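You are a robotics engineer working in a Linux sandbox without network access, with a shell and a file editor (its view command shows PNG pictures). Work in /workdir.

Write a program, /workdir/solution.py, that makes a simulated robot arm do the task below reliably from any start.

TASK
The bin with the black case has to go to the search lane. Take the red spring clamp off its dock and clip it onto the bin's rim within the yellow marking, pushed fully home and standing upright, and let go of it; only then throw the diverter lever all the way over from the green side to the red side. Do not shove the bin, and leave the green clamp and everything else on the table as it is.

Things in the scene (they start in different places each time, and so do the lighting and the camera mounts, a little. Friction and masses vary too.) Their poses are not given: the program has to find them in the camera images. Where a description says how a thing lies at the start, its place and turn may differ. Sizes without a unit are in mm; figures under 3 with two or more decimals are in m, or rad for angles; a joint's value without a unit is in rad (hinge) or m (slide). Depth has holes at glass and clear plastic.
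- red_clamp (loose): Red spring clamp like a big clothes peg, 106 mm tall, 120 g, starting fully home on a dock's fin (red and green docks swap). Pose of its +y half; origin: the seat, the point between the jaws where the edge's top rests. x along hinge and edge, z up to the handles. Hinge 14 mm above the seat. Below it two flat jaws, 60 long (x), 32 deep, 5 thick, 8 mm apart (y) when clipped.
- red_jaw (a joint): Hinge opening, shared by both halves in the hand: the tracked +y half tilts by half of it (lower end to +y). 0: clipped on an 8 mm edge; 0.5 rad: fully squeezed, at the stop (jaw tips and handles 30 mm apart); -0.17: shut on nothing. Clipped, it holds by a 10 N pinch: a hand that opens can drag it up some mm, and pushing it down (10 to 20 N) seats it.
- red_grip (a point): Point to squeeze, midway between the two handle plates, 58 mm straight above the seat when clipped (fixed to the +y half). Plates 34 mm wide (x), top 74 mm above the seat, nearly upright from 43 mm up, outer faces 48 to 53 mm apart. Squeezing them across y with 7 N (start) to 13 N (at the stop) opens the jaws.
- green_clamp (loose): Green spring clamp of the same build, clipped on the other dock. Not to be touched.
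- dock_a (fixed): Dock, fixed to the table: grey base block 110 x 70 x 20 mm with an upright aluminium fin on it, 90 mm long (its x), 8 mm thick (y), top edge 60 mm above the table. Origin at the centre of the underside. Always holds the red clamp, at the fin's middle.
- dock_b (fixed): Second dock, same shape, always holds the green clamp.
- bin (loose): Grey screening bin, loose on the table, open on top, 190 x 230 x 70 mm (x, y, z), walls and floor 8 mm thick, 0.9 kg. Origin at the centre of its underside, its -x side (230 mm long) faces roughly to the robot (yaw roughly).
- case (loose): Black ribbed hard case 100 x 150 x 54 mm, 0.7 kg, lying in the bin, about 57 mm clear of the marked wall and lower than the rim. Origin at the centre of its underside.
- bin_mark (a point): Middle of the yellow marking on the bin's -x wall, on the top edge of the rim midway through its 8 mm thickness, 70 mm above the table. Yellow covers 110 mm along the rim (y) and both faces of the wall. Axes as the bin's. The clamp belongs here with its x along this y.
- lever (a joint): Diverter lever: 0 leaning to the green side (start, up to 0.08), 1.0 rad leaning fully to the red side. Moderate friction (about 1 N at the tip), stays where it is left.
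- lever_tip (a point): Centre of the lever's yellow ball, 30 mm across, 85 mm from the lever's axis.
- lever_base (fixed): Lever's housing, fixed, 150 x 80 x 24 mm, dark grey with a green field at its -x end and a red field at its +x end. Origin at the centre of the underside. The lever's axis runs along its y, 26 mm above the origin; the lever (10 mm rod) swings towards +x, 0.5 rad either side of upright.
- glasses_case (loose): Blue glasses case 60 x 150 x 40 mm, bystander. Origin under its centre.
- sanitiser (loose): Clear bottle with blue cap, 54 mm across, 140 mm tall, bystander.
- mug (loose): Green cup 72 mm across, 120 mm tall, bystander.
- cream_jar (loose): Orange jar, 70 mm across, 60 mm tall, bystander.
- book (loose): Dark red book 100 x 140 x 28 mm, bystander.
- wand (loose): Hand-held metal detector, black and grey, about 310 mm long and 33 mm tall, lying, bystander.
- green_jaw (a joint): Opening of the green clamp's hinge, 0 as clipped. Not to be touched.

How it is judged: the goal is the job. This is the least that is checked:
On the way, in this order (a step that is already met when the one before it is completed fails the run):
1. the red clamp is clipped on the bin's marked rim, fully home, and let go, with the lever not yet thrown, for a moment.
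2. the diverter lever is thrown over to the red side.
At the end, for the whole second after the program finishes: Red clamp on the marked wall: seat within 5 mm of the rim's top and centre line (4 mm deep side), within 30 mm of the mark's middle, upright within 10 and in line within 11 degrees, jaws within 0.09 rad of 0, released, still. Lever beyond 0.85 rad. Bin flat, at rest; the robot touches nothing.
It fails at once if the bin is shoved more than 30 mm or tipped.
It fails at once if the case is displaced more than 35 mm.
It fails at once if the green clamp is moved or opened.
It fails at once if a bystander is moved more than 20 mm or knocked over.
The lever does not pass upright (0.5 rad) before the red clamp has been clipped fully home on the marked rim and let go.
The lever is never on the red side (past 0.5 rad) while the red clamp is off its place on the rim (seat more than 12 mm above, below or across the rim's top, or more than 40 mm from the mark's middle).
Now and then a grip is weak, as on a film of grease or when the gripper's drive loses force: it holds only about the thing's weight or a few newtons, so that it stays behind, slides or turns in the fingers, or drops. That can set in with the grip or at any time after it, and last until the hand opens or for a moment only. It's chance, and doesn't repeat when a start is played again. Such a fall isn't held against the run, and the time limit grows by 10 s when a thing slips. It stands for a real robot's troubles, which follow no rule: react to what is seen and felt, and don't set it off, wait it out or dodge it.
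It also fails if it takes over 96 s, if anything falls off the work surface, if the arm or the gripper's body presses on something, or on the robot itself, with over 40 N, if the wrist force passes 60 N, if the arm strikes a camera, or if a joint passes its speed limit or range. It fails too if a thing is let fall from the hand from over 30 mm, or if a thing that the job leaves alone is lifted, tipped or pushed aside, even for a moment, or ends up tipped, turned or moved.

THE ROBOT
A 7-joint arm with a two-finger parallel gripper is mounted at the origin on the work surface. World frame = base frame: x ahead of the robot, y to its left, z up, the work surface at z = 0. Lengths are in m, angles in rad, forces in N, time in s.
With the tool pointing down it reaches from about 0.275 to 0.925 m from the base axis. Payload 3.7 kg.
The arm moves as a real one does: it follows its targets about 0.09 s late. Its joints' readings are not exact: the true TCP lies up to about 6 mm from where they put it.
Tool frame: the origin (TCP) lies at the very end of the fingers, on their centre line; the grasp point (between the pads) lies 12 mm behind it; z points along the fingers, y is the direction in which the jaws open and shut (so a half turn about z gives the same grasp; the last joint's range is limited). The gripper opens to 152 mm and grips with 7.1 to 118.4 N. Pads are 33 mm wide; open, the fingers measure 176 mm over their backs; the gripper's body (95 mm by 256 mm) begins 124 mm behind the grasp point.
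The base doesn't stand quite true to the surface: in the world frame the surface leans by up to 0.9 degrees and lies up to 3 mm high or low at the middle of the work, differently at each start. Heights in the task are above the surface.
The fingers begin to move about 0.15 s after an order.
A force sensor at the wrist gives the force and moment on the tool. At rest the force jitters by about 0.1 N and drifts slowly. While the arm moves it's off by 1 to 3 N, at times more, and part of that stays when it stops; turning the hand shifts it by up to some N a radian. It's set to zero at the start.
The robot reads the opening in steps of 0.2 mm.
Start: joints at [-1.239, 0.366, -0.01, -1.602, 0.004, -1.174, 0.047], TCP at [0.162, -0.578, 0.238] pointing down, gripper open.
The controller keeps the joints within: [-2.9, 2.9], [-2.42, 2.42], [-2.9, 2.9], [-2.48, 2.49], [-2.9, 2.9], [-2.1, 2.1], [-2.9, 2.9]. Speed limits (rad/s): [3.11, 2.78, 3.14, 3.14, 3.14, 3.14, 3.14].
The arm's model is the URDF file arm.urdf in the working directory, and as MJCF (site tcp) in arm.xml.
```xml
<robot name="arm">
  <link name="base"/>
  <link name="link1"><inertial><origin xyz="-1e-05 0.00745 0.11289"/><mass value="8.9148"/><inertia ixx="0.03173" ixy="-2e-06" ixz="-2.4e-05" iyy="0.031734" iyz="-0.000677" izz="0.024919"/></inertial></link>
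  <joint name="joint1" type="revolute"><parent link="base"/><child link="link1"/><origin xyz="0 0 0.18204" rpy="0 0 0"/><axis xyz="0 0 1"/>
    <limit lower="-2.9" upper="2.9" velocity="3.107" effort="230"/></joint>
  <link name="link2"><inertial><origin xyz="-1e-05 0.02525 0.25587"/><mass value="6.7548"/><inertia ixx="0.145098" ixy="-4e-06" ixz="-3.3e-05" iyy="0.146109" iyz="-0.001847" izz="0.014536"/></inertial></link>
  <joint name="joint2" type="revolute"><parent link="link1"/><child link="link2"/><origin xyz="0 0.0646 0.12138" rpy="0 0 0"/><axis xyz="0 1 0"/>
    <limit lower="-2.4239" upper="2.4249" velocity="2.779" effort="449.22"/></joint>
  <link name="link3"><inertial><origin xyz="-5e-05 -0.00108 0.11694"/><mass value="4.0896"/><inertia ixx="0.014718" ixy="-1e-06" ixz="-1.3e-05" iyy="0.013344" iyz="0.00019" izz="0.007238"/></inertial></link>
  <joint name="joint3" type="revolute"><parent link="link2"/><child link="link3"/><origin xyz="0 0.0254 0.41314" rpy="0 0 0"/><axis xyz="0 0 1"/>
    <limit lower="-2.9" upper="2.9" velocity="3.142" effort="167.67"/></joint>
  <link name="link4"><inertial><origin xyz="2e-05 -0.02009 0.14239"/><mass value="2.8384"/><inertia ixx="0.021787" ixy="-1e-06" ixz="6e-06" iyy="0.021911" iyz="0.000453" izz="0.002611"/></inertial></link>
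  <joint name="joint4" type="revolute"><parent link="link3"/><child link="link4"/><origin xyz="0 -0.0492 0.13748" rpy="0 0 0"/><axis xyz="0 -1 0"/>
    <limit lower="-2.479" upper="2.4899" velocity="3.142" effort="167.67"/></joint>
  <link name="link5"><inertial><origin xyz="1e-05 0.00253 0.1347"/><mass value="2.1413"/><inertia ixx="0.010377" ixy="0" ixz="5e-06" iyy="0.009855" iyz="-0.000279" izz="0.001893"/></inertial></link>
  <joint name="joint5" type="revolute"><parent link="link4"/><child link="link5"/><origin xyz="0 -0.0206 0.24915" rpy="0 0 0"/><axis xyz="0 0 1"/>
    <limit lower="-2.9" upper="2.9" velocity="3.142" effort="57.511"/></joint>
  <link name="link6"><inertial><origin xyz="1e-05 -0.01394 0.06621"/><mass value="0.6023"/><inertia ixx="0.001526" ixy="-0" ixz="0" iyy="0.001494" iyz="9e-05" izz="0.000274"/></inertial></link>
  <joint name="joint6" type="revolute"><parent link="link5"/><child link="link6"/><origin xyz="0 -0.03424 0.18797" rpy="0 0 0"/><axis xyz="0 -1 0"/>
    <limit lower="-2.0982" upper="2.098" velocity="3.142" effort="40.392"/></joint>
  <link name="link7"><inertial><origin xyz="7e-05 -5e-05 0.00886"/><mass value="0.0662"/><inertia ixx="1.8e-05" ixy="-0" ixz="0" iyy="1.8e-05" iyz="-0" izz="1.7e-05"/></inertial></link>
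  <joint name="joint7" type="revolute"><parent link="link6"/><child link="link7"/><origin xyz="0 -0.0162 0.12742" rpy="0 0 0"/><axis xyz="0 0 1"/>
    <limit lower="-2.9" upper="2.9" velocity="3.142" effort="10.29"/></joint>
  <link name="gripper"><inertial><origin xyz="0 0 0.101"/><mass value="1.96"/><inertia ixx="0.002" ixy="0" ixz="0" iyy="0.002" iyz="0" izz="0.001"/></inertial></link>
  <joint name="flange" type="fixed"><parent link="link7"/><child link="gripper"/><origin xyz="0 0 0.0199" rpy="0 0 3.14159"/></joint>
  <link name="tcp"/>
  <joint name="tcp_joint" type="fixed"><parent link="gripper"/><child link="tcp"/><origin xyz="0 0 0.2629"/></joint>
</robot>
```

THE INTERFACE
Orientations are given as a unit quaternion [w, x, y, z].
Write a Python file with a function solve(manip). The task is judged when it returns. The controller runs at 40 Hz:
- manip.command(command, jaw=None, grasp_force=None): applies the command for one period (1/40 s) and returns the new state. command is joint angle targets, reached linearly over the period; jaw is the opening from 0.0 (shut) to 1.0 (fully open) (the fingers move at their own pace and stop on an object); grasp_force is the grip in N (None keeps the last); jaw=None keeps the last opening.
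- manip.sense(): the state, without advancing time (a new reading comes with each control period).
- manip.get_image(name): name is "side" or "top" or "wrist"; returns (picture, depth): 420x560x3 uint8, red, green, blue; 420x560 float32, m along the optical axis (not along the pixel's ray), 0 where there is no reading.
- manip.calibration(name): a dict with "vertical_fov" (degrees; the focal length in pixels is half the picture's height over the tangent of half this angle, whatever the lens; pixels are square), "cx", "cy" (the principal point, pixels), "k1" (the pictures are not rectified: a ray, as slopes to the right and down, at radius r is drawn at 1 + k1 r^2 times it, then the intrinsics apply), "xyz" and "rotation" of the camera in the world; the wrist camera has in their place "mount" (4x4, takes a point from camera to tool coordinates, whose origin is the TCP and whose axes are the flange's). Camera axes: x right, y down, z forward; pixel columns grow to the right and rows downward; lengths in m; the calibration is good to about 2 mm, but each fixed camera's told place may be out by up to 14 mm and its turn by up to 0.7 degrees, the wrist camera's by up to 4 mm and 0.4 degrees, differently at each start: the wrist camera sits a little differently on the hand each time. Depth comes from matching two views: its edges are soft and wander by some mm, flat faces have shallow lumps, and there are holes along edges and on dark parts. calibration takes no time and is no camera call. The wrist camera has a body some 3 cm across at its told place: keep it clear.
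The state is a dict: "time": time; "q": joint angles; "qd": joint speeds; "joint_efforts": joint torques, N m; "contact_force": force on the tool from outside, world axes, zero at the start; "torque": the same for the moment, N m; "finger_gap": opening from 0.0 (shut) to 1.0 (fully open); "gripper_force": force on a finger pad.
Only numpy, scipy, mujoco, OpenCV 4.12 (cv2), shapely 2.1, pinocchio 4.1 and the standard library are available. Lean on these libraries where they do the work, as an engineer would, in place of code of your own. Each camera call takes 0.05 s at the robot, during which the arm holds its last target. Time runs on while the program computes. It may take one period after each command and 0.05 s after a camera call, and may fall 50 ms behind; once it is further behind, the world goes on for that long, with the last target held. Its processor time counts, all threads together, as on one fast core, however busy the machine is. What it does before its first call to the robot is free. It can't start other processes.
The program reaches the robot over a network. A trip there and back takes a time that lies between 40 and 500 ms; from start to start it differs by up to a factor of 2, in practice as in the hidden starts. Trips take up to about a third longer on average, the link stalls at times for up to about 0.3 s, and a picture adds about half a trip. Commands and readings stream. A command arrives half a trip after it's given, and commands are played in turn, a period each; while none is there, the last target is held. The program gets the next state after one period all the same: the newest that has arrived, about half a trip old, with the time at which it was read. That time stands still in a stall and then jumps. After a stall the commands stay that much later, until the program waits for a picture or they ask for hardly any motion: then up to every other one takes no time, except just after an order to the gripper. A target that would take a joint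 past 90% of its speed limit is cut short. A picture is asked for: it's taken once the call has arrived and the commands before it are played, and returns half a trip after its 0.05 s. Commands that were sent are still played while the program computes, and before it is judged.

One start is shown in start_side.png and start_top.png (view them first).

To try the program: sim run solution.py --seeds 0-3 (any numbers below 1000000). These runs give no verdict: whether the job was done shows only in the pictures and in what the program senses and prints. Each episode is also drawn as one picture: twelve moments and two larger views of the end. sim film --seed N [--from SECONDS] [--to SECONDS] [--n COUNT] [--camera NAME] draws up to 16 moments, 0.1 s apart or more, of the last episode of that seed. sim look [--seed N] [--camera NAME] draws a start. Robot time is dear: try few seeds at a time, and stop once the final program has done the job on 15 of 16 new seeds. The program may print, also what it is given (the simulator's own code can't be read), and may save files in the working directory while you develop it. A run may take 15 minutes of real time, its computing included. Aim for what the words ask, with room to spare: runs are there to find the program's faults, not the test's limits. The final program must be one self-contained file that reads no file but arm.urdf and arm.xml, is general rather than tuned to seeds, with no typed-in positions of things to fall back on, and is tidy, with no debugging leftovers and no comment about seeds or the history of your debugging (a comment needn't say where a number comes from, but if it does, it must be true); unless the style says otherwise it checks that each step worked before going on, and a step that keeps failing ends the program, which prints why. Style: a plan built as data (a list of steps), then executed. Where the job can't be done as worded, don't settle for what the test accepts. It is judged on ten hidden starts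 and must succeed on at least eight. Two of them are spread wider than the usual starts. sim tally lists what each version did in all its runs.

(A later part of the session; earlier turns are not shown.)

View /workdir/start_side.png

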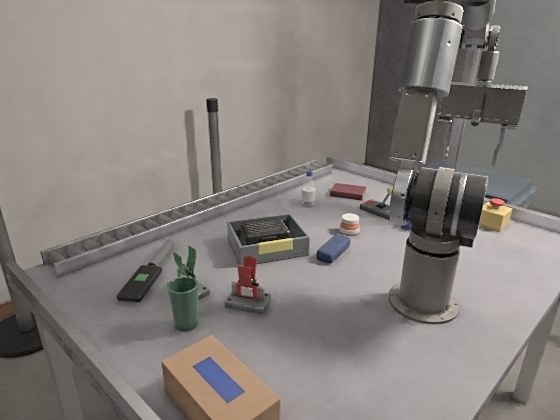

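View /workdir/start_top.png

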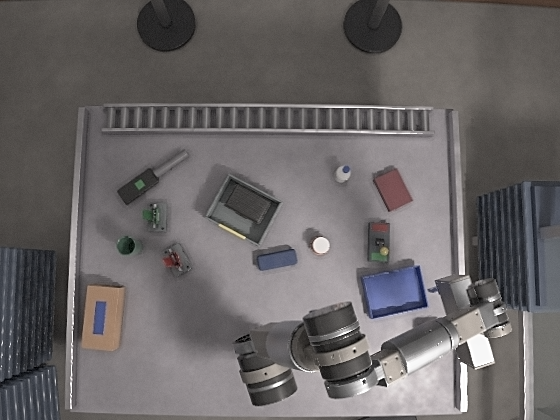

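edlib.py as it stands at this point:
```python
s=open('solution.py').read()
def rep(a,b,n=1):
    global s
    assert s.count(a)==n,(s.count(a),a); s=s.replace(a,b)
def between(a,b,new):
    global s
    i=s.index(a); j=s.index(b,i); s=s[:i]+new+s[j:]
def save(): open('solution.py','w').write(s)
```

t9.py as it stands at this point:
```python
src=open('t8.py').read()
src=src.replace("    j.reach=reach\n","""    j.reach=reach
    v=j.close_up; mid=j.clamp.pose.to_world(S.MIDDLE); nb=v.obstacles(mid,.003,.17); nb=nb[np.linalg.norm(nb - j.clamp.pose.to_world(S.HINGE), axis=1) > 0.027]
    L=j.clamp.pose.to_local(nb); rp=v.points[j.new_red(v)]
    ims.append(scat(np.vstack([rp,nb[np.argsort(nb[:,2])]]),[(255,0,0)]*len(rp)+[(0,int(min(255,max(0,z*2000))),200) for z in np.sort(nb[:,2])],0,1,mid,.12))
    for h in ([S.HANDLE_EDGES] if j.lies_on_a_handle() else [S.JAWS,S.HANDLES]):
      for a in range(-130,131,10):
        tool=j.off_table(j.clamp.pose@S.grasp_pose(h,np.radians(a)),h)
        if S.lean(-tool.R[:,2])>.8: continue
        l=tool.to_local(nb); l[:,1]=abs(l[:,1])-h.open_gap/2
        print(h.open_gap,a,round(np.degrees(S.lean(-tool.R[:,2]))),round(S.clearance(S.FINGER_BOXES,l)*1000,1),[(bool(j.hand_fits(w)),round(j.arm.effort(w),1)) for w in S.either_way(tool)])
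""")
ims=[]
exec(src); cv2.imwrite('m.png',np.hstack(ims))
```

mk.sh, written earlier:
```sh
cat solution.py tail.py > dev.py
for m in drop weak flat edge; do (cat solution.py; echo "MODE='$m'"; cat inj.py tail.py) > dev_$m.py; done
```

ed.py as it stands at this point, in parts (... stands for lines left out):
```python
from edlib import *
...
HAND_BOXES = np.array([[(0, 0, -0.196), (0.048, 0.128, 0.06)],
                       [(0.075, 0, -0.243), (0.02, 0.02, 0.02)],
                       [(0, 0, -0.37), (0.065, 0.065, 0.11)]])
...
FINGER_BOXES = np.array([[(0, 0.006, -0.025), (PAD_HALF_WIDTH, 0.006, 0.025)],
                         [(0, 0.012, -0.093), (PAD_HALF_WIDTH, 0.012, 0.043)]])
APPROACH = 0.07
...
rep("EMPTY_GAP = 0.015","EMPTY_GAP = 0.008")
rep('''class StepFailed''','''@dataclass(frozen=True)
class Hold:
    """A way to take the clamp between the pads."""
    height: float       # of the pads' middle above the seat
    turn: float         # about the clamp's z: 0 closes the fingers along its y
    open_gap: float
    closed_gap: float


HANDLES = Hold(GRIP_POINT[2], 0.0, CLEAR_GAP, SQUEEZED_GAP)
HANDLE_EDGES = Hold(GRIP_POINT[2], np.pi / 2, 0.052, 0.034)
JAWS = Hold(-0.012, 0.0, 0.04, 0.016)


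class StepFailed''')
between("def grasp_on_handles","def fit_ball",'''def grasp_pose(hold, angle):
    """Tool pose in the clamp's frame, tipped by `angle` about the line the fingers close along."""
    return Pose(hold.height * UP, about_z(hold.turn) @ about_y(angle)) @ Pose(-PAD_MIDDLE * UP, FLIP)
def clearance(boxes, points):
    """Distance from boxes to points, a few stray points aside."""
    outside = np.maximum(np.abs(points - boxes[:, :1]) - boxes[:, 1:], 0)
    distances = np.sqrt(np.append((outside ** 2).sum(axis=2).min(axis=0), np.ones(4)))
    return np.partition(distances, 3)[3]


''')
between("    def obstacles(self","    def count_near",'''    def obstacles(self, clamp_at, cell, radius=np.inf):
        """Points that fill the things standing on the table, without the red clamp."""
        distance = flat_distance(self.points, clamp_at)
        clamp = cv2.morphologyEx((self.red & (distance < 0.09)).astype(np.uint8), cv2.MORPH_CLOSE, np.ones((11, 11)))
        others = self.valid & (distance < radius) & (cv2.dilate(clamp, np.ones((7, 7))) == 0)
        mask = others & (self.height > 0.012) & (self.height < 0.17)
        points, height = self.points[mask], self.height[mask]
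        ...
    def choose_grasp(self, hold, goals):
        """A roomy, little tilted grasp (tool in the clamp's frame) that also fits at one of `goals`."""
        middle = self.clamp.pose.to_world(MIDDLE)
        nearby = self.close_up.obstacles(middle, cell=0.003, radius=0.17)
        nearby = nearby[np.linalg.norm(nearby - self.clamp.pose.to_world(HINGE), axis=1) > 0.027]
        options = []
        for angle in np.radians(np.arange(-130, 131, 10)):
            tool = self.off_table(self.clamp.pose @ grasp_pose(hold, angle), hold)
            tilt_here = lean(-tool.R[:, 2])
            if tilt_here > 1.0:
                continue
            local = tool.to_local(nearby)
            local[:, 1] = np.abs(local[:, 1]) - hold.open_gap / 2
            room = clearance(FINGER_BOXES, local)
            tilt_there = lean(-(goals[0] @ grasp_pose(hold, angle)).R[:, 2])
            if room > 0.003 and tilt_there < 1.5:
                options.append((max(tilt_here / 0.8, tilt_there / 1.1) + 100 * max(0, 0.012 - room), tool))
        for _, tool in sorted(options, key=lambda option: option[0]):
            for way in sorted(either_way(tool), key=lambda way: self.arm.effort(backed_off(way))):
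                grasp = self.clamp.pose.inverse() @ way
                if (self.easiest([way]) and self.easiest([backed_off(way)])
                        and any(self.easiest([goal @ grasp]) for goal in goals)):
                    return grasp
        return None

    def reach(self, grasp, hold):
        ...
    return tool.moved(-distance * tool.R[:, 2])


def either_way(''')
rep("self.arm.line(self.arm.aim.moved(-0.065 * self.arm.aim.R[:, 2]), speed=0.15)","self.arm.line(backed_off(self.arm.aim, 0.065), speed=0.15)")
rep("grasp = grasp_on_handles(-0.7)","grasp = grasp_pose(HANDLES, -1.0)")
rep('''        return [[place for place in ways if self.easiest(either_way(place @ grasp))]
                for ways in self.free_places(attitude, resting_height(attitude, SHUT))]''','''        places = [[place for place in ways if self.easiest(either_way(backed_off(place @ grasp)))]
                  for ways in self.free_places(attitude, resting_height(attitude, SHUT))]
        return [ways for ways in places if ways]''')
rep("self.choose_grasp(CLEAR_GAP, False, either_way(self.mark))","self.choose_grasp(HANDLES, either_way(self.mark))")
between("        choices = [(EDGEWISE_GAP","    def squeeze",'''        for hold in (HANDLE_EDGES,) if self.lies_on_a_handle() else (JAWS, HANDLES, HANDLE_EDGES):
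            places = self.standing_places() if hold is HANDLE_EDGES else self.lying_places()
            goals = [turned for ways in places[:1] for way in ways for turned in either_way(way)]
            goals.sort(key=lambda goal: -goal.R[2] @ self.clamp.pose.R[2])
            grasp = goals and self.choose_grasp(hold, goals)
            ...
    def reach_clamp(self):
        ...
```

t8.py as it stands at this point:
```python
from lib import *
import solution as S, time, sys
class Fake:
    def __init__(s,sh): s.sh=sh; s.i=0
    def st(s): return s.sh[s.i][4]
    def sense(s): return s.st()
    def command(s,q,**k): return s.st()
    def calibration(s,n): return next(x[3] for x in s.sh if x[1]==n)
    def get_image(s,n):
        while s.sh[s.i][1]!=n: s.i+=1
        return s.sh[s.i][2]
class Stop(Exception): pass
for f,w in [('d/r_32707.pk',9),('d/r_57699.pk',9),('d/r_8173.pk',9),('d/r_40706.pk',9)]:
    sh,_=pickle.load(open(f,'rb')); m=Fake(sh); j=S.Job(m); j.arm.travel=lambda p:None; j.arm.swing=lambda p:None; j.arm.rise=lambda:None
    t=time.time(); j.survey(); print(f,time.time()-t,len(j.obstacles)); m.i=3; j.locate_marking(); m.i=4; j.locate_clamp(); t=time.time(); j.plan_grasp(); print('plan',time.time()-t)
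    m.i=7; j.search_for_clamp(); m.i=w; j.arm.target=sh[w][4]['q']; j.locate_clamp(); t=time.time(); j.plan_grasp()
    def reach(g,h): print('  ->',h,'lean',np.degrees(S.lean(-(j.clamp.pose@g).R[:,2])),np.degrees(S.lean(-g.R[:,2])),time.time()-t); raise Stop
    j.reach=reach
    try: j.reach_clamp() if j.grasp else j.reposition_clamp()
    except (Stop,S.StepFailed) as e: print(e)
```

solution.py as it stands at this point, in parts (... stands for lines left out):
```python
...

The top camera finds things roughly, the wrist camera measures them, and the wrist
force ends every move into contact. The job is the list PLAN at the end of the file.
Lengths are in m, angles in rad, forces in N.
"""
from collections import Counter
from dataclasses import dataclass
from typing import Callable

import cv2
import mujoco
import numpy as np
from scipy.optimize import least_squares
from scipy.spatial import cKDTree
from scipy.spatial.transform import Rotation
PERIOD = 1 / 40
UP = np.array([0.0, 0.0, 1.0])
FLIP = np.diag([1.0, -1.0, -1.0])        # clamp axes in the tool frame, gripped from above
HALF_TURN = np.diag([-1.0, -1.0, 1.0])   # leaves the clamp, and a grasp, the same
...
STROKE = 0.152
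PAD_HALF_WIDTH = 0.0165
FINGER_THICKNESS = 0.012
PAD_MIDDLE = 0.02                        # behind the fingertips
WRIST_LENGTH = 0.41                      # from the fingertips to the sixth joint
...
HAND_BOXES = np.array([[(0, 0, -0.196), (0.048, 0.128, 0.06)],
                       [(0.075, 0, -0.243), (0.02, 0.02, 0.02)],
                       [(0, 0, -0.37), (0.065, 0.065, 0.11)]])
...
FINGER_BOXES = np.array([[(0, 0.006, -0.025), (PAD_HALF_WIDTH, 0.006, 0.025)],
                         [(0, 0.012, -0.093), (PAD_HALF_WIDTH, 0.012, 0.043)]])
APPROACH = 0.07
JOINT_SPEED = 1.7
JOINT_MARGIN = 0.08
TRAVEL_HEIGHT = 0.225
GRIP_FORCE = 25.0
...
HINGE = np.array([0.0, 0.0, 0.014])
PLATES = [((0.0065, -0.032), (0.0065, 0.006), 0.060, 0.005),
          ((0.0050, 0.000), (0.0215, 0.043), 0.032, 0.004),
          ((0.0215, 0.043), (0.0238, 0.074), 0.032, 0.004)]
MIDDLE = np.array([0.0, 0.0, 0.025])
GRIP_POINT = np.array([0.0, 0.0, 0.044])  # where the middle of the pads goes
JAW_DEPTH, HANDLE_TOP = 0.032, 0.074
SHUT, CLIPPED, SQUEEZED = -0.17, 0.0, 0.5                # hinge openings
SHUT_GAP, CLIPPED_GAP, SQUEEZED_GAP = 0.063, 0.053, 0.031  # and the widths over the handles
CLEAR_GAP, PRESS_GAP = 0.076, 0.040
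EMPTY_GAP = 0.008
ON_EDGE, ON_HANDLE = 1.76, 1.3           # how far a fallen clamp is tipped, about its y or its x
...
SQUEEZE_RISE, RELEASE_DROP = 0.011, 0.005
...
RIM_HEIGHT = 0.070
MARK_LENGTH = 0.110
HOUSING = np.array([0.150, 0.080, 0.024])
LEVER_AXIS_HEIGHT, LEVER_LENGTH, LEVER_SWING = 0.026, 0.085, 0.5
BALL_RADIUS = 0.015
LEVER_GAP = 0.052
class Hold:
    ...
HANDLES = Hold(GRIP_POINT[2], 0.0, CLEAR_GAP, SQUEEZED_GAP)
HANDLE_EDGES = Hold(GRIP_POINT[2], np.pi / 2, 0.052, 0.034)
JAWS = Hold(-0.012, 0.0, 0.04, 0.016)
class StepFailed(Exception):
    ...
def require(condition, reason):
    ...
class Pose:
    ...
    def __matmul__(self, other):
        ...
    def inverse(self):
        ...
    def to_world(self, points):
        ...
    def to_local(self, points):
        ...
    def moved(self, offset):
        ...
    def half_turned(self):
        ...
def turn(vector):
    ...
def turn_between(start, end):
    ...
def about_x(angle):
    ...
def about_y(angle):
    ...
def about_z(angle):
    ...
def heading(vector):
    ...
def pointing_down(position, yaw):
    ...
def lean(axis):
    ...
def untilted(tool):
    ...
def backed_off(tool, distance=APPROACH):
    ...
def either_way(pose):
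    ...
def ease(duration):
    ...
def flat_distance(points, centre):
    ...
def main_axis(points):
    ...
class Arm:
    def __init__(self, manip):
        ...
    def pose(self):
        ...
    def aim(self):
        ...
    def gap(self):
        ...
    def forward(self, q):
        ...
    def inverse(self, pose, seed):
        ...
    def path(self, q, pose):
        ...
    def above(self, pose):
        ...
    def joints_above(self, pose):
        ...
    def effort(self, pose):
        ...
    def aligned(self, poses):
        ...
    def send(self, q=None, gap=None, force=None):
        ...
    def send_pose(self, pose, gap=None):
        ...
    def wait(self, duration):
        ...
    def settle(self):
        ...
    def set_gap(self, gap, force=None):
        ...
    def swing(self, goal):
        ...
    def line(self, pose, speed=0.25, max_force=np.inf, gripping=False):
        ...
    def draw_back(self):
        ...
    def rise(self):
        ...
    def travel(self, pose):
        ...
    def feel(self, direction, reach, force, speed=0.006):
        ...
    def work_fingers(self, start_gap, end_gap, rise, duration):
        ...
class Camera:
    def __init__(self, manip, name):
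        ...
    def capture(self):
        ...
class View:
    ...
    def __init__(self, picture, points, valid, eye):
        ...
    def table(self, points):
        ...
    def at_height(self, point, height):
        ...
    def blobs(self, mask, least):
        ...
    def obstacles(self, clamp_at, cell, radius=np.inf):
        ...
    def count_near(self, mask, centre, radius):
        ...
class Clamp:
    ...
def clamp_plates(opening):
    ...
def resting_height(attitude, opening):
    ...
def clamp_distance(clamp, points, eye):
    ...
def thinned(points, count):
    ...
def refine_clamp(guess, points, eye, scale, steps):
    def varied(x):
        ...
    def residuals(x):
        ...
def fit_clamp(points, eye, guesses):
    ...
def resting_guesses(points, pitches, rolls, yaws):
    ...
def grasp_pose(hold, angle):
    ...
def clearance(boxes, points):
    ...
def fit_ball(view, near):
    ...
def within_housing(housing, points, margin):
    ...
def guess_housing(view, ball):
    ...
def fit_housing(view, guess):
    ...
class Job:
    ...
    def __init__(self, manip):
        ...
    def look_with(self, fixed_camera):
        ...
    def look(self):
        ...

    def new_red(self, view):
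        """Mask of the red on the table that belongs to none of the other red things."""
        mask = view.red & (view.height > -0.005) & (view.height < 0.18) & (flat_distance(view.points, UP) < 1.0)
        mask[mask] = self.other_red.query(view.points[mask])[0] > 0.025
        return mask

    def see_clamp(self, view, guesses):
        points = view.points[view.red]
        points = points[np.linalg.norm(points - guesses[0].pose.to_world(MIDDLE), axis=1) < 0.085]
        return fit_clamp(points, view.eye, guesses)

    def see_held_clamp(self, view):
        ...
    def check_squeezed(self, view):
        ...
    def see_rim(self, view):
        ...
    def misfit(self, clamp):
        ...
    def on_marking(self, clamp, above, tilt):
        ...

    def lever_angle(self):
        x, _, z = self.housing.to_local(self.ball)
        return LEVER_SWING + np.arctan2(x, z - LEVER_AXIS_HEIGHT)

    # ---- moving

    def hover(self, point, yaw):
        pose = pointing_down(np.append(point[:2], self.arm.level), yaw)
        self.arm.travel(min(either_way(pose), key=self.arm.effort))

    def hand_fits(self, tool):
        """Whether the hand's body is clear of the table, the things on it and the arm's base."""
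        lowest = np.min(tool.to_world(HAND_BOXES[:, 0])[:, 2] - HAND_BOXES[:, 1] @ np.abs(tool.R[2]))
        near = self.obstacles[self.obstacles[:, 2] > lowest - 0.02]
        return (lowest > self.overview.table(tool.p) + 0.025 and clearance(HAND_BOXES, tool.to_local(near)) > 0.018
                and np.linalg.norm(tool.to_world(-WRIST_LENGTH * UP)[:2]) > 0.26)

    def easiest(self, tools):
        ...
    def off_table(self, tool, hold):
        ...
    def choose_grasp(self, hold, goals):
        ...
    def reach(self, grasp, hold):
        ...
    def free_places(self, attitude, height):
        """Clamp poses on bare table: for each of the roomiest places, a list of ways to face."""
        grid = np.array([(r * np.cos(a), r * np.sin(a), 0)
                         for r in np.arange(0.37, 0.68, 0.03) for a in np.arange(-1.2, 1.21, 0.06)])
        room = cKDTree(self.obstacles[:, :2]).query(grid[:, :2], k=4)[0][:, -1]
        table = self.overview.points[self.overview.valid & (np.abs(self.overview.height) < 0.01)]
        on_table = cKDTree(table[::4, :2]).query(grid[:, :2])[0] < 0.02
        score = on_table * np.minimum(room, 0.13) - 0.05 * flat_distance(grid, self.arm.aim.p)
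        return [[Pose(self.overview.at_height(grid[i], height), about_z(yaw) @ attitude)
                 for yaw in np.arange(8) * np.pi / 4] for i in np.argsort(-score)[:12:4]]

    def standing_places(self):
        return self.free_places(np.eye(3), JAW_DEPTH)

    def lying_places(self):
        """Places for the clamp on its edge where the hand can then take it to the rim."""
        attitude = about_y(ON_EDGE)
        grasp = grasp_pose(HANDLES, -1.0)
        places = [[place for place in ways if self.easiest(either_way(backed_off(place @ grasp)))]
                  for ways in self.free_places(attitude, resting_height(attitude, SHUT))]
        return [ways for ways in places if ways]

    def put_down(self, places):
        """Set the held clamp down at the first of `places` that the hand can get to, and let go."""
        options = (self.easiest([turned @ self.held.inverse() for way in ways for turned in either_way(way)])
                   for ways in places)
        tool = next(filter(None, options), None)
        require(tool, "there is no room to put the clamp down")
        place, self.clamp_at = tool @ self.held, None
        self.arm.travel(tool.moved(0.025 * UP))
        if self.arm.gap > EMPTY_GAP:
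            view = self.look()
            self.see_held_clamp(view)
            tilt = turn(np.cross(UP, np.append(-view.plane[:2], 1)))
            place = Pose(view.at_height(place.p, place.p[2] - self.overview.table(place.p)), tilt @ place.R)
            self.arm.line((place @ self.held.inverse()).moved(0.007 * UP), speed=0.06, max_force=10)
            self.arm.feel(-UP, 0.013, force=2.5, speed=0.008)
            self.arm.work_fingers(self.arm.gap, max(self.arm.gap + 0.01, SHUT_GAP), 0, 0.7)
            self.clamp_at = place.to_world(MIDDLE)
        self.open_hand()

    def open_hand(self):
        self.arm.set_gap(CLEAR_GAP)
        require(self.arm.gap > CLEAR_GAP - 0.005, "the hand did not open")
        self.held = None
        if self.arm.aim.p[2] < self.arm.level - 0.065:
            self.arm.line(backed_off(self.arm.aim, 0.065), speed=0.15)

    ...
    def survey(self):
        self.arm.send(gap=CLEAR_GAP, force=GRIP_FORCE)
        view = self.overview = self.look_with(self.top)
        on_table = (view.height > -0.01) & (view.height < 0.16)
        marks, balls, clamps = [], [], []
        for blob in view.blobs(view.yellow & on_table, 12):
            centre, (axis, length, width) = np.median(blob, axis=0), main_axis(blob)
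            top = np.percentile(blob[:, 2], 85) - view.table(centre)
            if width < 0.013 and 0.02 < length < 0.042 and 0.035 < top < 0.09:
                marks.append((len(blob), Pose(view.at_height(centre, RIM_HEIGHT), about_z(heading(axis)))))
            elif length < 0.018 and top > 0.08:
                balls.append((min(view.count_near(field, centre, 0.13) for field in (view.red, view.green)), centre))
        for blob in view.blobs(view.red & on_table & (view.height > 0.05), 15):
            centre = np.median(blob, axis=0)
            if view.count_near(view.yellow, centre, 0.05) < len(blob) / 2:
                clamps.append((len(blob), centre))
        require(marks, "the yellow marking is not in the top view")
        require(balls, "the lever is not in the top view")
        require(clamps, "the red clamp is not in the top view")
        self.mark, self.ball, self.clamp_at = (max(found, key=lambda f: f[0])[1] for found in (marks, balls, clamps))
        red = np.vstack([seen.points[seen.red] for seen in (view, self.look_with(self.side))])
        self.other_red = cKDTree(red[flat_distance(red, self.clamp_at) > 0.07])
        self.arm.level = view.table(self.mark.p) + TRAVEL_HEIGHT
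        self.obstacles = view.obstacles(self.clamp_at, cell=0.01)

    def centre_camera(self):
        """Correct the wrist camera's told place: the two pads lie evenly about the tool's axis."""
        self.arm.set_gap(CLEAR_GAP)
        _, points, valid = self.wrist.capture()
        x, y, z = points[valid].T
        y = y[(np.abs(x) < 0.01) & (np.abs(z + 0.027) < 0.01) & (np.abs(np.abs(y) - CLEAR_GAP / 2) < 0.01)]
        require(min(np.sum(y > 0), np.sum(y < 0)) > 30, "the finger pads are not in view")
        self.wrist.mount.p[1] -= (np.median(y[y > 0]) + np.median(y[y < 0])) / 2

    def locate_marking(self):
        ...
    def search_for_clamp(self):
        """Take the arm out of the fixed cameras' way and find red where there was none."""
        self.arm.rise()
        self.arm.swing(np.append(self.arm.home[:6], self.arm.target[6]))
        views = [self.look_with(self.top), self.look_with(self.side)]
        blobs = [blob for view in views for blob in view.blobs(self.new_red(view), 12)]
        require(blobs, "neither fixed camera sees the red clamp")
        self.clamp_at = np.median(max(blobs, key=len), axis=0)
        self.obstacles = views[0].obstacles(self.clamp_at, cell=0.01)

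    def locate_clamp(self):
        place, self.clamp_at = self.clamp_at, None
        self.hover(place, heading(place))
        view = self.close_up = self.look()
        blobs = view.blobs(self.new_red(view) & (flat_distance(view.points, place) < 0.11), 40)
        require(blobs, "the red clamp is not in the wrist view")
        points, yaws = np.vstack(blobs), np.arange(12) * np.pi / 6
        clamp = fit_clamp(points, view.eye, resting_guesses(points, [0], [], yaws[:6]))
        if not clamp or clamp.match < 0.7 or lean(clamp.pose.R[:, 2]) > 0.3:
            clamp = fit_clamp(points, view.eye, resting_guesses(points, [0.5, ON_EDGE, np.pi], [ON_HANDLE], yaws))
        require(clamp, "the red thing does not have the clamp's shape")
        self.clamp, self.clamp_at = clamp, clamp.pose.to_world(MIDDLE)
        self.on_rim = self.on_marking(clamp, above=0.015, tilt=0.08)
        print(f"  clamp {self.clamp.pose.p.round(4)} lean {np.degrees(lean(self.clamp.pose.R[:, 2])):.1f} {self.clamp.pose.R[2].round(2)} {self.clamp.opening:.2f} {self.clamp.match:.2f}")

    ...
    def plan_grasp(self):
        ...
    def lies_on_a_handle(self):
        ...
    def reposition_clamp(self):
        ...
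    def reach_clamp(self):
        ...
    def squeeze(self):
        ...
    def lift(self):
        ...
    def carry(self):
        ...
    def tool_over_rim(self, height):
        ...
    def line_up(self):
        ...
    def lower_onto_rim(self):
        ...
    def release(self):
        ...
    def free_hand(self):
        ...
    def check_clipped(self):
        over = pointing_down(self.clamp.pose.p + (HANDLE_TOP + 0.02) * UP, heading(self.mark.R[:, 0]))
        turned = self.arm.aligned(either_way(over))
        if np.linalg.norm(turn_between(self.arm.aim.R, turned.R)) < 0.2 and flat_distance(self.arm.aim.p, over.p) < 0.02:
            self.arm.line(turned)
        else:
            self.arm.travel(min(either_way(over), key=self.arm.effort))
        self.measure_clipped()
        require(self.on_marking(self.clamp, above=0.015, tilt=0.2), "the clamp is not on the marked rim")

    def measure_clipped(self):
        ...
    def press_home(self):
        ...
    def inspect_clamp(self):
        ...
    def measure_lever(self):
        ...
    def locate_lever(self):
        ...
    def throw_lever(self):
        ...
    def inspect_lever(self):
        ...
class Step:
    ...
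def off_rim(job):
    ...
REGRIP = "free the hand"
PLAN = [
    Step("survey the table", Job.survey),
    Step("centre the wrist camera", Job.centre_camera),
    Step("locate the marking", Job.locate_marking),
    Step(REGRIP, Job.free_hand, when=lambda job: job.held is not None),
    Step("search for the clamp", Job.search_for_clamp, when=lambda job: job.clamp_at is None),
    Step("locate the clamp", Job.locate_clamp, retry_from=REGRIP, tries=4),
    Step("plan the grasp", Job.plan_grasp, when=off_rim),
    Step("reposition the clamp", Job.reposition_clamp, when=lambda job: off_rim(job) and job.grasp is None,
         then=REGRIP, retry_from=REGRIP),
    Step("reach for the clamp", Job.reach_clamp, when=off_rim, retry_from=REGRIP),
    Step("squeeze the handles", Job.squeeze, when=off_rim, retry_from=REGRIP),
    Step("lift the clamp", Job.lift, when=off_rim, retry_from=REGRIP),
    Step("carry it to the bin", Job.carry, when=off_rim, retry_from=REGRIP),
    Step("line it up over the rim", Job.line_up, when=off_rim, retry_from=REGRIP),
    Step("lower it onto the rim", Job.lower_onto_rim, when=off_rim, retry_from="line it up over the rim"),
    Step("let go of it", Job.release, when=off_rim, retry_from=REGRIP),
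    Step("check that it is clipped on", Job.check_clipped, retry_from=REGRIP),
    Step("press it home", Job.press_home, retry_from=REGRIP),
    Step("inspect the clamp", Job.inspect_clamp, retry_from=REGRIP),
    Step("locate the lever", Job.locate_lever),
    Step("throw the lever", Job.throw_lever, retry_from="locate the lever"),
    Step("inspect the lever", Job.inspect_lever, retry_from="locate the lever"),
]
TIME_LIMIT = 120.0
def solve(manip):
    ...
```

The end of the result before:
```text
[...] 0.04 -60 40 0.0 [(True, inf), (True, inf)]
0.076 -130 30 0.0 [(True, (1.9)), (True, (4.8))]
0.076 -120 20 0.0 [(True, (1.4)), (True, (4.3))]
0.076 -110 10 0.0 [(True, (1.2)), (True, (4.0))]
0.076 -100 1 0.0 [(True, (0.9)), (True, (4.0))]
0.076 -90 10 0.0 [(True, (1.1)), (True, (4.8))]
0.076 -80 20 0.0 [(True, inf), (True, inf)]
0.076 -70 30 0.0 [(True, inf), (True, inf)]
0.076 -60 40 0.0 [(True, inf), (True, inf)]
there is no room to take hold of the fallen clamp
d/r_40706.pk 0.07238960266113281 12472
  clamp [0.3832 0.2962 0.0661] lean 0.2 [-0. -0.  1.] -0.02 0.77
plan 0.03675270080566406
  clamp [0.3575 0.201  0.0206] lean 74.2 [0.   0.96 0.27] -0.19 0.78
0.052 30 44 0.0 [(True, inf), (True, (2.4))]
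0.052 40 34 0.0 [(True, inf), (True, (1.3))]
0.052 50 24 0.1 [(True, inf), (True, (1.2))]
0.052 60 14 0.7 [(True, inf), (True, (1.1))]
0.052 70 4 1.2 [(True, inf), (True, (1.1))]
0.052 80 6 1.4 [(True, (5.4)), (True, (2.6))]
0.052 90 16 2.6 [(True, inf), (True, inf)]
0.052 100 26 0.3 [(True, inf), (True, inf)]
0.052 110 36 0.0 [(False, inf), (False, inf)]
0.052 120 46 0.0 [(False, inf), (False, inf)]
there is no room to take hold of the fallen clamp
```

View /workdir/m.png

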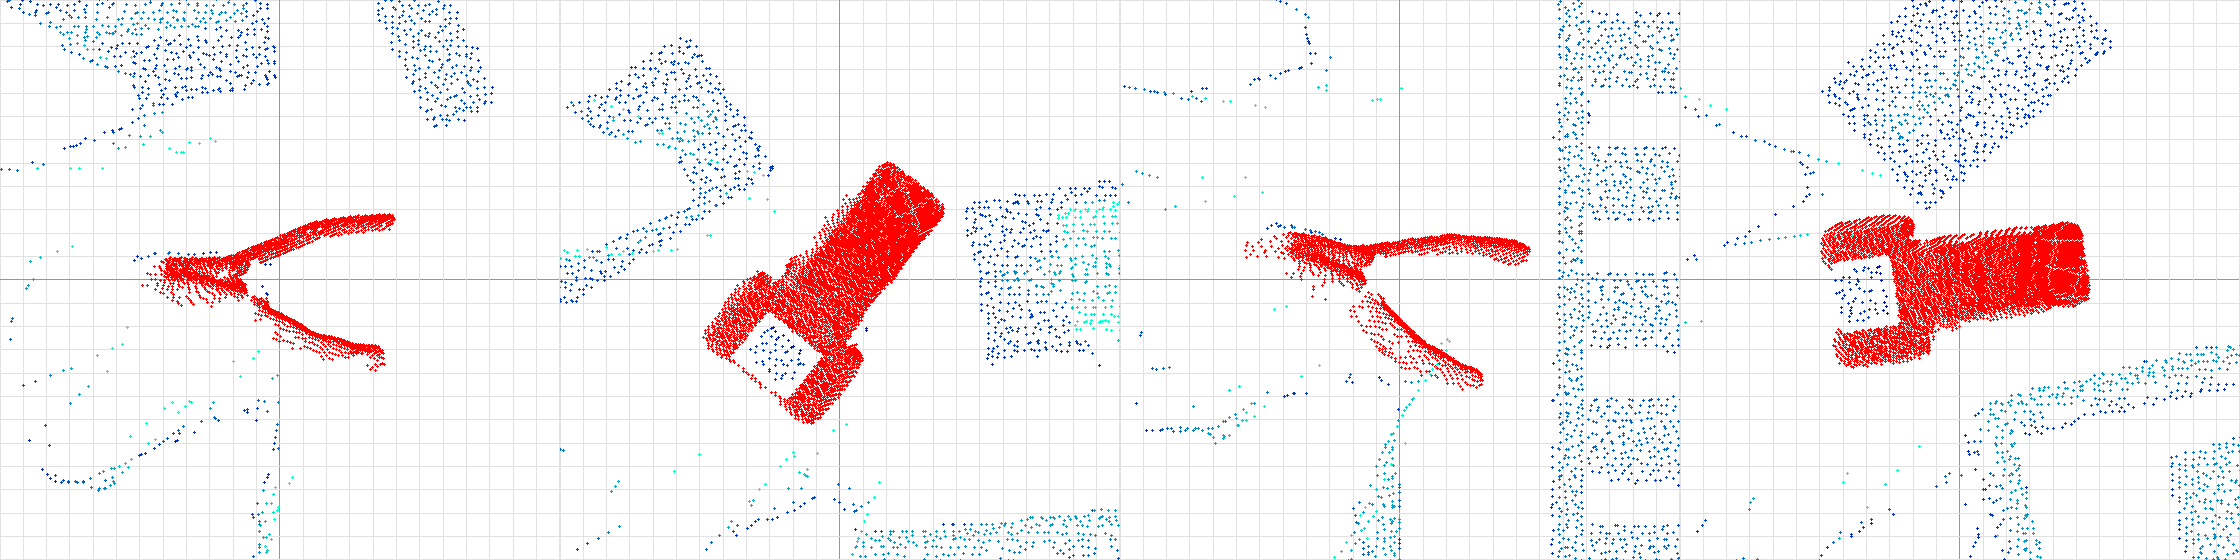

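```bash
cd /workdir; cat > ed.py <<'E'
from edlib import *
between("    def obstacles(self","    def count_near",'''    def obstacles(self, mask, cell):
        """Points that fill what stands on the table within a mask, from its top downwards."""
        mask = mask & self.valid & (self.height > 0.012) & (self.height < 0.17)
        points, height = self.points[mask], self.height[mask]
        cells = np.round(points[:, :2] / cell) @ [1, 1j]
        by_height = np.argsort(-height)
        tops = by_height[np.unique(cells[by_height], return_index=True)[1]]
        return np.vstack([points[tops][height[tops] > depth] - depth * UP for depth in np.arange(0, 0.17, 0.02)])

    def steady(self):
        """Mask without the smeared depth along silhouettes."""
        height = np.where(self.valid, self.height, np.nan).astype(np.float32)
        kernel = np.ones((3, 3))
        highest, lowest = cv2.dilate(np.nan_to_num(height, nan=-1), kernel), cv2.erode(np.nan_to_num(height, nan=1), kernel)
        return (highest - lowest < 0.015) & (cv2.blur(self.valid.astype(np.float32), (9, 9)) > 0.8)

''')
rep("self.obstacles = view.obstacles(self.clamp_at, cell=0.01)","self.map_obstacles(view)")
rep("self.obstacles = views[0].obstacles(self.clamp_at, cell=0.01)","self.map_obstacles(views[0])")
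rep('''    def see_clamp(self''','''    def map_obstacles(self, top_view):
        clamp = top_view.red & (flat_distance(top_view.points, self.clamp_at) < 0.08)
        self.obstacles = top_view.obstacles(cv2.dilate(clamp.astype(np.uint8), np.ones((7, 7))) == 0, cell=0.01)

    def obstacles_by_clamp(self):
        """What the close-up shows around the clamp."""
        view = self.close_up
        mask = view.steady() & ~view.red & (flat_distance(view.points, self.clamp_at) < 0.17)
        own = np.linalg.norm(view.points - self.clamp_at, axis=2) < 0.08
        own[own] = clamp_distance(self.clamp, view.points[own], view.eye) < 0.008
        return view.obstacles(mask & ~own, cell=0.003)

    def see_clamp(self''')
between("        middle = self.clamp.pose.to_world(MIDDLE)\n        nearby","        for angle in","        nearby, options = self.obstacles_by_clamp(), []\n")
rep('''    def hover(self, point, yaw):
        pose = pointing_down(np.append(point[:2], self.arm.level), yaw)
        self.arm.travel(min(either_way(pose), key=self.arm.effort))
''','''    def hover(self, point, yaw):
        """Hold the wrist camera over a point, which it then sees ahead of the fingers."""
        pose = pointing_down(np.append(point[:2], self.arm.level), yaw)
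        ways = [way.moved(-0.03 * way.R[:, 0]) for way in either_way(pose)]
        self.arm.travel(min(ways, key=self.arm.effort))
''')
rep('''        self.hover(place, heading(place))
''','''        self.arm.rise()
        self.arm.send(gap=STROKE)
        self.hover(place, heading(place))
        self.arm.set_gap(STROKE)
''')
rep('''        if np.linalg.norm(turn_between(self.arm.aim.R, turned.R)) < 0.2''','''        self.arm.set_gap(CLEAR_GAP)
        if np.linalg.norm(turn_between(self.arm.aim.R, turned.R)) < 0.2''')
save()
E
python ed.py; sed -i 's/nb=v.obstacles(mid.*/nb=j.obstacles_by_clamp()/' t9.py; sed -i 's/j.arm.rise=lambda:None/j.arm.rise=lambda:None; j.arm.set_gap=lambda g:None/' t8.py;  python t9.py | grep -v -e misfit -e rim: | sed 's/np.float64//g'
```

```text
d/r_32707.pk 0.07728409767150879 12184
  clamp [0.6086 0.3627 0.0686] lean 0.6 [0.   0.01 1.  ] -0.02 0.73
plan 0.07188916206359863
  clamp [0.6465 0.2548 0.0495] lean 109.6 [-0.94  0.06 -0.34] -0.18 0.63
0.04 -130 21 24.2 [(True, (1.4)), (True, (4.5))]
0.04 -120 11 24.6 [(True, (1.2)), (True, (4.3))]
0.04 -110 3 24.7 [(True, (0.9)), (True, (4.6))]
0.04 -100 10 26.3 [(True, (1.0)), (True, inf)]
0.04 -90 20 27.4 [(True, (1.2)), (True, inf)]
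0.04 -80 30 27.7 [(True, (2.9)), (True, inf)]
0.04 -70 40 27.3 [(True, inf), (True, inf)]
0.076 -130 21 30.7 [(True, (1.4)), (True, (4.9))]
0.076 -120 11 32.1 [(True, (1.1)), (True, (4.6))]
0.076 -110 3 33.8 [(True, (0.9)), (True, (4.9))]
0.076 -100 10 34.1 [(True, (1.0)), (True, inf)]
0.076 -90 20 33.8 [(True, (1.7)), (True, inf)]
0.076 -80 30 31.3 [(True, inf), (True, inf)]
0.076 -70 40 26.4 [(True, inf), (True, inf)]
  -> Hold(height=-0.012, turn=0.0, open_gap=0.04, closed_gap=0.016) lean 3.283400894751505 109.99999999999999 0.9314548969268799

d/r_57699.pk 0.060597896575927734 12472
  clamp [0.4036 0.2959 0.0719] lean 1.5 [-0.02  0.01  1.  ] -0.03 0.81
plan 0.05287480354309082
  clamp [0.4804 0.2318 0.0255] lean 74.6 [0.01 0.96 0.27] -0.21 0.80
0.052 30 45 3.4 [(True, inf), (True, inf)]
0.052 40 35 3.4 [(True, inf), (True, (2.3))]
0.052 50 25 3.4 [(True, inf), (True, (1.3))]
0.052 60 15 3.9 [(True, inf), (True, (1.1))]
0.052 70 5 9.0 [(True, inf), (True, (0.9))]
0.052 80 5 8.6 [(True, inf), (True, (1.0))]
0.052 90 15 7.0 [(True, inf), (True, (1.2))]
0.052 100 25 5.0 [(True, inf), (True, (2.2))]
0.052 110 35 6.3 [(True, inf), (True, (4.0))]
0.052 120 45 8.4 [(True, inf), (True, inf)]
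  -> Hold(height=(0.044), turn=1.5707963267948966, open_gap=0.052, closed_gap=0.034) lean 34.60412023893105 39.999999999999964 0.5622963905334473

d/r_8173.pk 0.06181502342224121 12207
  clamp [0.6042 0.3844 0.073 ] lean 0.9 [-0.01  0.01  1.  ] -0.01 0.79
plan 0.05160975456237793
  clamp [0.7376 0.1541 0.0417] lean 100.4 [-0.98  0.02 -0.18] -0.19 0.70
0.04 -130 30 8.6 [(True, (2.0)), (True, (4.5))]
0.04 -120 20 7.1 [(True, (1.4)), (True, (3.9))]
0.04 -110 10 5.0 [(True, (1.2)), (True, (3.7))]
0.04 -100 1 2.5 [(True, (0.9)), (True, (3.7))]
0.04 -90 10 2.4 [(True, (1.1)), (True, (4.5))]
0.04 -80 20 4.3 [(True, (2.2)), (True, (5.1))]
0.04 -70 30 5.9 [(True, inf), (True, inf)]
0.04 -60 40 6.9 [(True, inf), (True, inf)]
0.076 -130 30 7.5 [(True, (1.9)), (True, (4.8))]
0.076 -120 20 6.3 [(True, (1.4)), (True, (4.3))]
0.076 -110 10 6.2 [(True, (1.2)), (True, (4.0))]
0.076 -100 1 6.2 [(True, (0.9)), (True, (4.0))]
0.076 -90 10 6.2 [(True, (1.1)), (True, (4.8))]
0.076 -80 20 6.3 [(True, inf), (True, inf)]
0.076 -70 30 6.5 [(True, inf), (True, inf)]
0.076 -60 40 2.9 [(True, inf), (True, inf)]
  -> Hold(height=-0.012, turn=0.0, open_gap=0.04, closed_gap=0.016) lean 9.657641098686415 110.0 1.03171968460083

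d/r_40706.pk 0.061324357986450195 12472
  clamp [0.3832 0.2962 0.0661] lean 0.2 [-0. -0.  1.] -0.02 0.77
plan 0.056708335876464844
  clamp [0.3575 0.201  0.0206] lean 74.2 [0.   0.96 0.27] -0.19 0.78
0.052 30 44 0.0 [(True, inf), (True, (2.4))]
0.052 40 34 0.0 [(True, inf), (True, (1.3))]
0.052 50 24 0.1 [(True, inf), (True, (1.2))]
0.052 60 14 0.7 [(True, inf), (True, (1.1))]
0.052 70 4 1.2 [(True, inf), (True, (1.1))]
0.052 80 6 1.4 [(True, (5.4)), (True, (2.6))]
0.052 90 16 2.7 [(True, inf), (True, inf)]
0.052 100 26 3.7 [(True, inf), (True, inf)]
0.052 110 36 4.6 [(False, inf), (False, inf)]
0.052 120 46 5.5 [(False, inf), (False, inf)]
there is no room to take hold of the fallen clamp
```

```bash
cd /workdir; cat > ed.py <<'E'
from edlib import *
rep("    closed_gap: float\n","    closed_gap: float\n    raises: tuple       # how much higher it may be taken, to stay above low things\n")
rep("CLEAR_GAP, SQUEEZED_GAP)\nHANDLE_EDGES","CLEAR_GAP, SQUEEZED_GAP, (0,))\nHANDLE_EDGES")
rep("0.052, 0.034)","0.052, 0.034, (0, 0.01, 0.02))")
rep("0.04, 0.016)","0.04, 0.016, (0, 0.01, 0.02))")
rep("from typing","from itertools import product\nfrom typing")
rep('''        for angle in np.radians(np.arange(-130, 131, 10)):
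            tool = self.off_table(self.clamp.pose @ grasp_pose(hold, angle), hold)
''','''        for angle, higher in product(np.radians(np.arange(-130, 131, 10)), hold.raises):
            tool = self.off_table(self.clamp.pose @ grasp_pose(hold, angle), hold).moved(higher * UP)
''')
rep('''            if room > 0.003 and tilt_there < 1.5:
                options.append((max(tilt_here / 0.8, tilt_there / 1.1) + 100 * max(0, 0.012 - room), tool))''','''            if room > 0.004 and tilt_there < 1.5:
                cost = max(tilt_here / 0.8, tilt_there / 1.1) + 100 * max(0, 0.012 - room) + 10 * higher
                options.append((cost, tool))''')
between("        return [[Pose(self.overview.at_height(grid","    def standing_places",'''        places = []
        for _ in range(3):
            best = self.overview.at_height(grid[np.argmax(score)], height)
            places.append([Pose(best, about_z(yaw) @ attitude) for yaw in np.arange(12) * np.pi / 6])
            score[flat_distance(grid, best) < 0.1] = -1
        return places

''')
between("        places = [[place for place in ways if","    def put_down",'''        places = [[turned for way in ways if self.easiest(either_way(backed_off(way @ grasp))) for turned in either_way(way)]
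                  for ways in self.free_places(attitude, resting_height(attitude, SHUT))]
        return [ways for ways in places if ways]

''')
rep('''        options = (self.easiest([turned @ self.held.inverse() for way in ways for turned in either_way(way)])
                   for ways in places)
''','''        options = (self.easiest([way @ self.held.inverse() for way in ways]) for ways in places)
''')
rep('''            goals = [turned for ways in places[:1] for way in ways for turned in either_way(way)]
            goals.sort(key=lambda goal: -goal.R[2] @ self.clamp.pose.R[2])
''','''            goals = sorted(sum(places, []), key=lambda goal: -round(goal.R[2] @ self.clamp.pose.R[2], 3))
''')
save()
E
python ed.py; python t8.py | grep -v -e misfit -e rim: | sed 's/np.float64//g'; sh mk.sh;  sim run dev_drop.py --seeds 6-9 | grep -v -e misfit -e 'rim:' | awk '/^seed/{p=1} /survey/{p=0} /carry/{p=1} p'
```

```text
d/r_32707.pk 0.08603358268737793 12184
  clamp [0.6086 0.3627 0.0686] lean 0.6 [0.   0.01 1.  ] -0.02 0.73
plan 0.06243562698364258
  clamp [0.6465 0.2548 0.0495] lean 109.6 [-0.94  0.06 -0.34] -0.18 0.63
  -> Hold(height=-0.012, turn=0.0, open_gap=0.04, closed_gap=0.016, raises=(0, 0.01, 0.02)) lean 3.283400894751505 109.99999999999999 0.7451448440551758

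d/r_57699.pk 0.08162307739257812 12472
  clamp [0.4036 0.2959 0.0719] lean 1.5 [-0.02  0.01  1.  ] -0.03 0.81
plan 0.06406807899475098
  clamp [0.4804 0.2318 0.0255] lean 74.6 [0.01 0.96 0.27] -0.21 0.80
  -> Hold(height=(0.044), turn=1.5707963267948966, open_gap=0.052, closed_gap=0.034, raises=(0, 0.01, 0.02)) lean 24.606449478512822 49.999999999999986 0.12517476081848145

d/r_8173.pk 0.06772255897521973 12207
  clamp [0.6042 0.3844 0.073 ] lean 0.9 [-0.01  0.01  1.  ] -0.01 0.79
plan 0.06902647018432617
  clamp [0.7376 0.1541 0.0417] lean 100.4 [-0.98  0.02 -0.18] -0.19 0.70
  -> Hold(height=-0.012, turn=0.0, open_gap=0.04, closed_gap=0.016, raises=(0, 0.01, 0.02)) lean 1.2567981209890082 100.0 0.7609858512878418

d/r_40706.pk 0.0755457878112793 12472
  clamp [0.3832 0.2962 0.0661] lean 0.2 [-0. -0.  1.] -0.02 0.77
plan 0.06524896621704102
  clamp [0.3575 0.201  0.0206] lean 74.2 [0.   0.96 0.27] -0.19 0.78
  -> Hold(height=(0.044), turn=1.5707963267948966, open_gap=0.052, closed_gap=0.034, raises=(0, 0.01, 0.02)) lean 14.240705874036319 59.999999999999986 0.1618051528930664

seed 6: ran (77.98 s, 1.74 s of it while the program computed)
  peaks (forces smoothed over 0.04 s; joint_speed as a share of its limit): {'wrist_N': 27.02, 'joint_speed': 0.55}
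  printed:
    d/r_57699.pk
     12.5 s  carry it to the bin
             failed: the clamp has left the hand
     19.3 s  free the hand
     20.8 s  search for the clamp
     22.7 s  locate the clamp
      clamp [0.4317 0.2127 0.0316] lean 60.3 [0.02 0.87 0.5 ] -0.20 0.79
     26.0 s  plan the grasp
     26.0 s  reposition the clamp
      in hand: [-19.8  -0.3  31.6] [ 31.7 -30.8 -84.8] -0.20 0.83 gap 0.0333
     40.5 s  locate the clamp
      clamp [ 0.5421 -0.2022  0.0417] lean 1.2 [0.01 0.02 1.  ] -0.21 0.80
     44.3 s  plan the grasp
     44.3 s  reach for the clamp
     47.7 s  squeeze the handles
     49.5 s  lift the clamp
      in hand: [ 1.5  0.1 30.9] [-1.000e-01 -4.000e-01  1.799e+02] 0.48 0.75 gap 0.0311
     50.9 s  carry it to the bin
     54.1 s  line it up over the rim
      in hand: [ 1.6 -0.  30.7] [ -0.5  -1.  179.1] 0.49 0.79 gap 0.0311
     55.3 s  lower it onto the rim
     57.3 s  let go of it
     59.4 s  check that it is clipped on
     60.6 s  press it home
     65.1 s  inspect the clamp
     65.5 s  locate the lever
      lever 0.053 [-0.0365  0.0006  0.1022]
     67.2 s  throw the lever
     74.5 s  inspect the lever
      lever 1.007 [0.0412 0.0002 0.1003]
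    Done: the clamp is home on the marked rim and the lever is on the red side.
seed 7: stopped at 96.01 s: out of time (96.01 s, 2.98 s of it while the program computed)
  peaks (forces smoothed over 0.04 s; joint_speed as a share of its limit): {'wrist_N': 17.21, 'joint_speed': 0.56}
  printed:
    d/r_8173.pk
     12.3 s  carry it to the bin
             failed: the clamp has left the hand
     17.7 s  free the hand
     19.2 s  search for the clamp
     20.5 s  locate the clamp
      clamp [0.721  0.1562 0.0526] lean 110.4 [ 0.94 -0.06 -0.35] -0.18 0.63
     23.3 s  plan the grasp
     23.3 s  reposition the clamp
      in hand: [12.3  0.3 -7.9] [-139.9   -7.4  111.3] -0.18 0.81 gap 0.0169
     40.2 s  locate the clamp
      clamp [0.5689 0.2148 0.0402] lean 101.0 [-0.98  0.   -0.19] -0.19 0.65
     43.2 s  plan the grasp
     43.2 s  reach for the clamp
     50.7 s  squeeze the handles
     52.5 s  lift the clamp
      in hand: [-33.1  -0.6  17. ] [  1.2 -54.9   0.3] 0.49 0.77 gap 0.0311
     53.7 s  carry it to the bin
     58.2 s  line it up over the rim
      in hand: [-33.5  -0.8  16.6] [  1.4 -55.3  -0. ] 0.49 0.72 gap 0.0311
             failed: the rim is not in view
     58.4 s  free the hand
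      in hand: [-33.6  -0.8  16.8] [  1.4 -55.1   0.4] 0.49 0.76 gap 0.0311
     69.6 s  locate the clamp
      clamp [ 0.6163 -0.2626  0.037 ] lean 1.0 [0.02 0.   1.  ] -0.20 0.81
     73.7 s  plan the grasp
     73.7 s  reach for the clamp
     78.3 s  squeeze the handles
     80.1 s  lift the clamp
      in hand: [ 0.9  3.4 29.4] [-3.6 -0.5 -0.2] 0.48 0.80 gap 0.0311
     81.2 s  carry it to the bin
     83.5 s  line it up over the rim
      in hand: [ 0.8  3.1 29.5] [-3.3 -0.4  0.8] 0.49 0.79 gap 0.0311
     84.4 s  lower it onto the rim
     86.5 s  let go of it
     88.6 s  check that it is clipped on
     89.7 s  press it home
     94.5 s  inspect the clamp
     94.9 s  locate the lever
seed 8: ran (80.79 s, 1.56 s of it while the program computed)
  peaks (forces smoothed over 0.04 s; joint_speed as a share of its limit): {'wrist_N': 18.82, 'joint_speed': 0.55}
  printed:
    d/r_40706.pk
     12.2 s  carry it to the bin
             failed: the clamp has left the hand
     18.2 s  free the hand
     19.7 s  search for the clamp
     21.3 s  locate the clamp
      clamp [0.3191 0.2323 0.0211] lean 74.2 [-0.01  0.96  0.27] -0.20 0.77
     24.7 s  plan the grasp
     24.7 s  reposition the clamp
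      in hand: [-23.1  -0.5  31.4] [ 39.7 -38.2 -82.3] -0.19 0.88 gap 0.0335
     42.4 s  locate the clamp
      clamp [ 0.5833 -0.1766  0.0389] lean 0.5 [0.01 0.01 1.  ] -0.19 0.77
     46.6 s  plan the grasp
     46.6 s  reach for the clamp
     50.0 s  squeeze the handles
     51.9 s  lift the clamp
      in hand: [ 2.6 -1.6 30.5] [  0.8  -3.5 179.2] 0.50 0.75 gap 0.0311
     53.0 s  carry it to the bin
     56.1 s  line it up over the rim
      in hand: [ 2.3 -1.5 30.3] [  0.6  -3.5 179.1] 0.50 0.74 gap 0.0311
     57.1 s  lower it onto the rim
     59.5 s  let go of it
     61.7 s  check that it is clipped on
     62.7 s  press it home
     67.8 s  inspect the clamp
     68.1 s  locate the lever
      lever 0.047 [-0.0369  0.0006  0.1018]
     70.0 s  throw the lever
     77.5 s  inspect the lever
      lever 1.008 [0.041  0.0004 0.0996]
    Done: the clamp is home on the marked rim and the lever is on the red side.
seed 9: ran (80.5 s, 1.54 s of it while the program computed)
  peaks (forces smoothed over 0.04 s; joint_speed as a share of its limit): {'wrist_N': 20.74, 'joint_speed': 0.56}
  printed:
    d/r_66171.pk
     11.8 s  carry it to the bin
             failed: the clamp has left the hand
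     18.0 s  free the hand
     19.5 s  search for the clamp
     21.2 s  locate the clamp
      clamp [0.5025 0.2203 0.0174] lean 74.4 [0.01 0.96 0.27] -0.21 0.77
     24.3 s  plan the grasp
     24.3 s  reposition the clamp
      in hand: [13.5  0.5 35.8] [31.4 30.9 85.7] -0.20 0.89 gap 0.0335
     43.0 s  locate the clamp
      clamp [ 0.4132 -0.3163  0.039 ] lean 0.5 [-0.    0.01  1.  ] -0.20 0.87
     46.6 s  plan the grasp
     46.6 s  reach for the clamp
     49.9 s  squeeze the handles
     51.7 s  lift the clamp
      in hand: [ 2.4  0.3 30.3] [  -0.5   -0.9 -179.7] 0.50 0.79 gap 0.0311
     52.8 s  carry it to the bin
     56.5 s  line it up over the rim
      in hand: [ 2.   0.6 30.3] [   0.5   -0.8 -179.3] 0.49 0.81 gap 0.0311
     57.9 s  lower it onto the rim
     60.0 s  let go of it
     62.1 s  check that it is clipped on
     63.2 s  press it home
     67.6 s  inspect the clamp
     67.9 s  locate the lever
      lever 0.024 [-0.0389  0.0006  0.1016]
     69.3 s  throw the lever
     77.2 s  inspect the lever
      lever 1.010 [0.0416 0.0009 0.1005]
    Done: the clamp is home on the marked rim and the lever is on the red side.
seed 6 drawn, picture: /workdir/pics/film_25_6.png
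seed 7 drawn, picture: /workdir/pics/film_25_7.png
seed 8 drawn, picture: /workdir/pics/film_25_8.png
seed 9 drawn, picture: /workdir/pics/film_25_9.png
4 run
```

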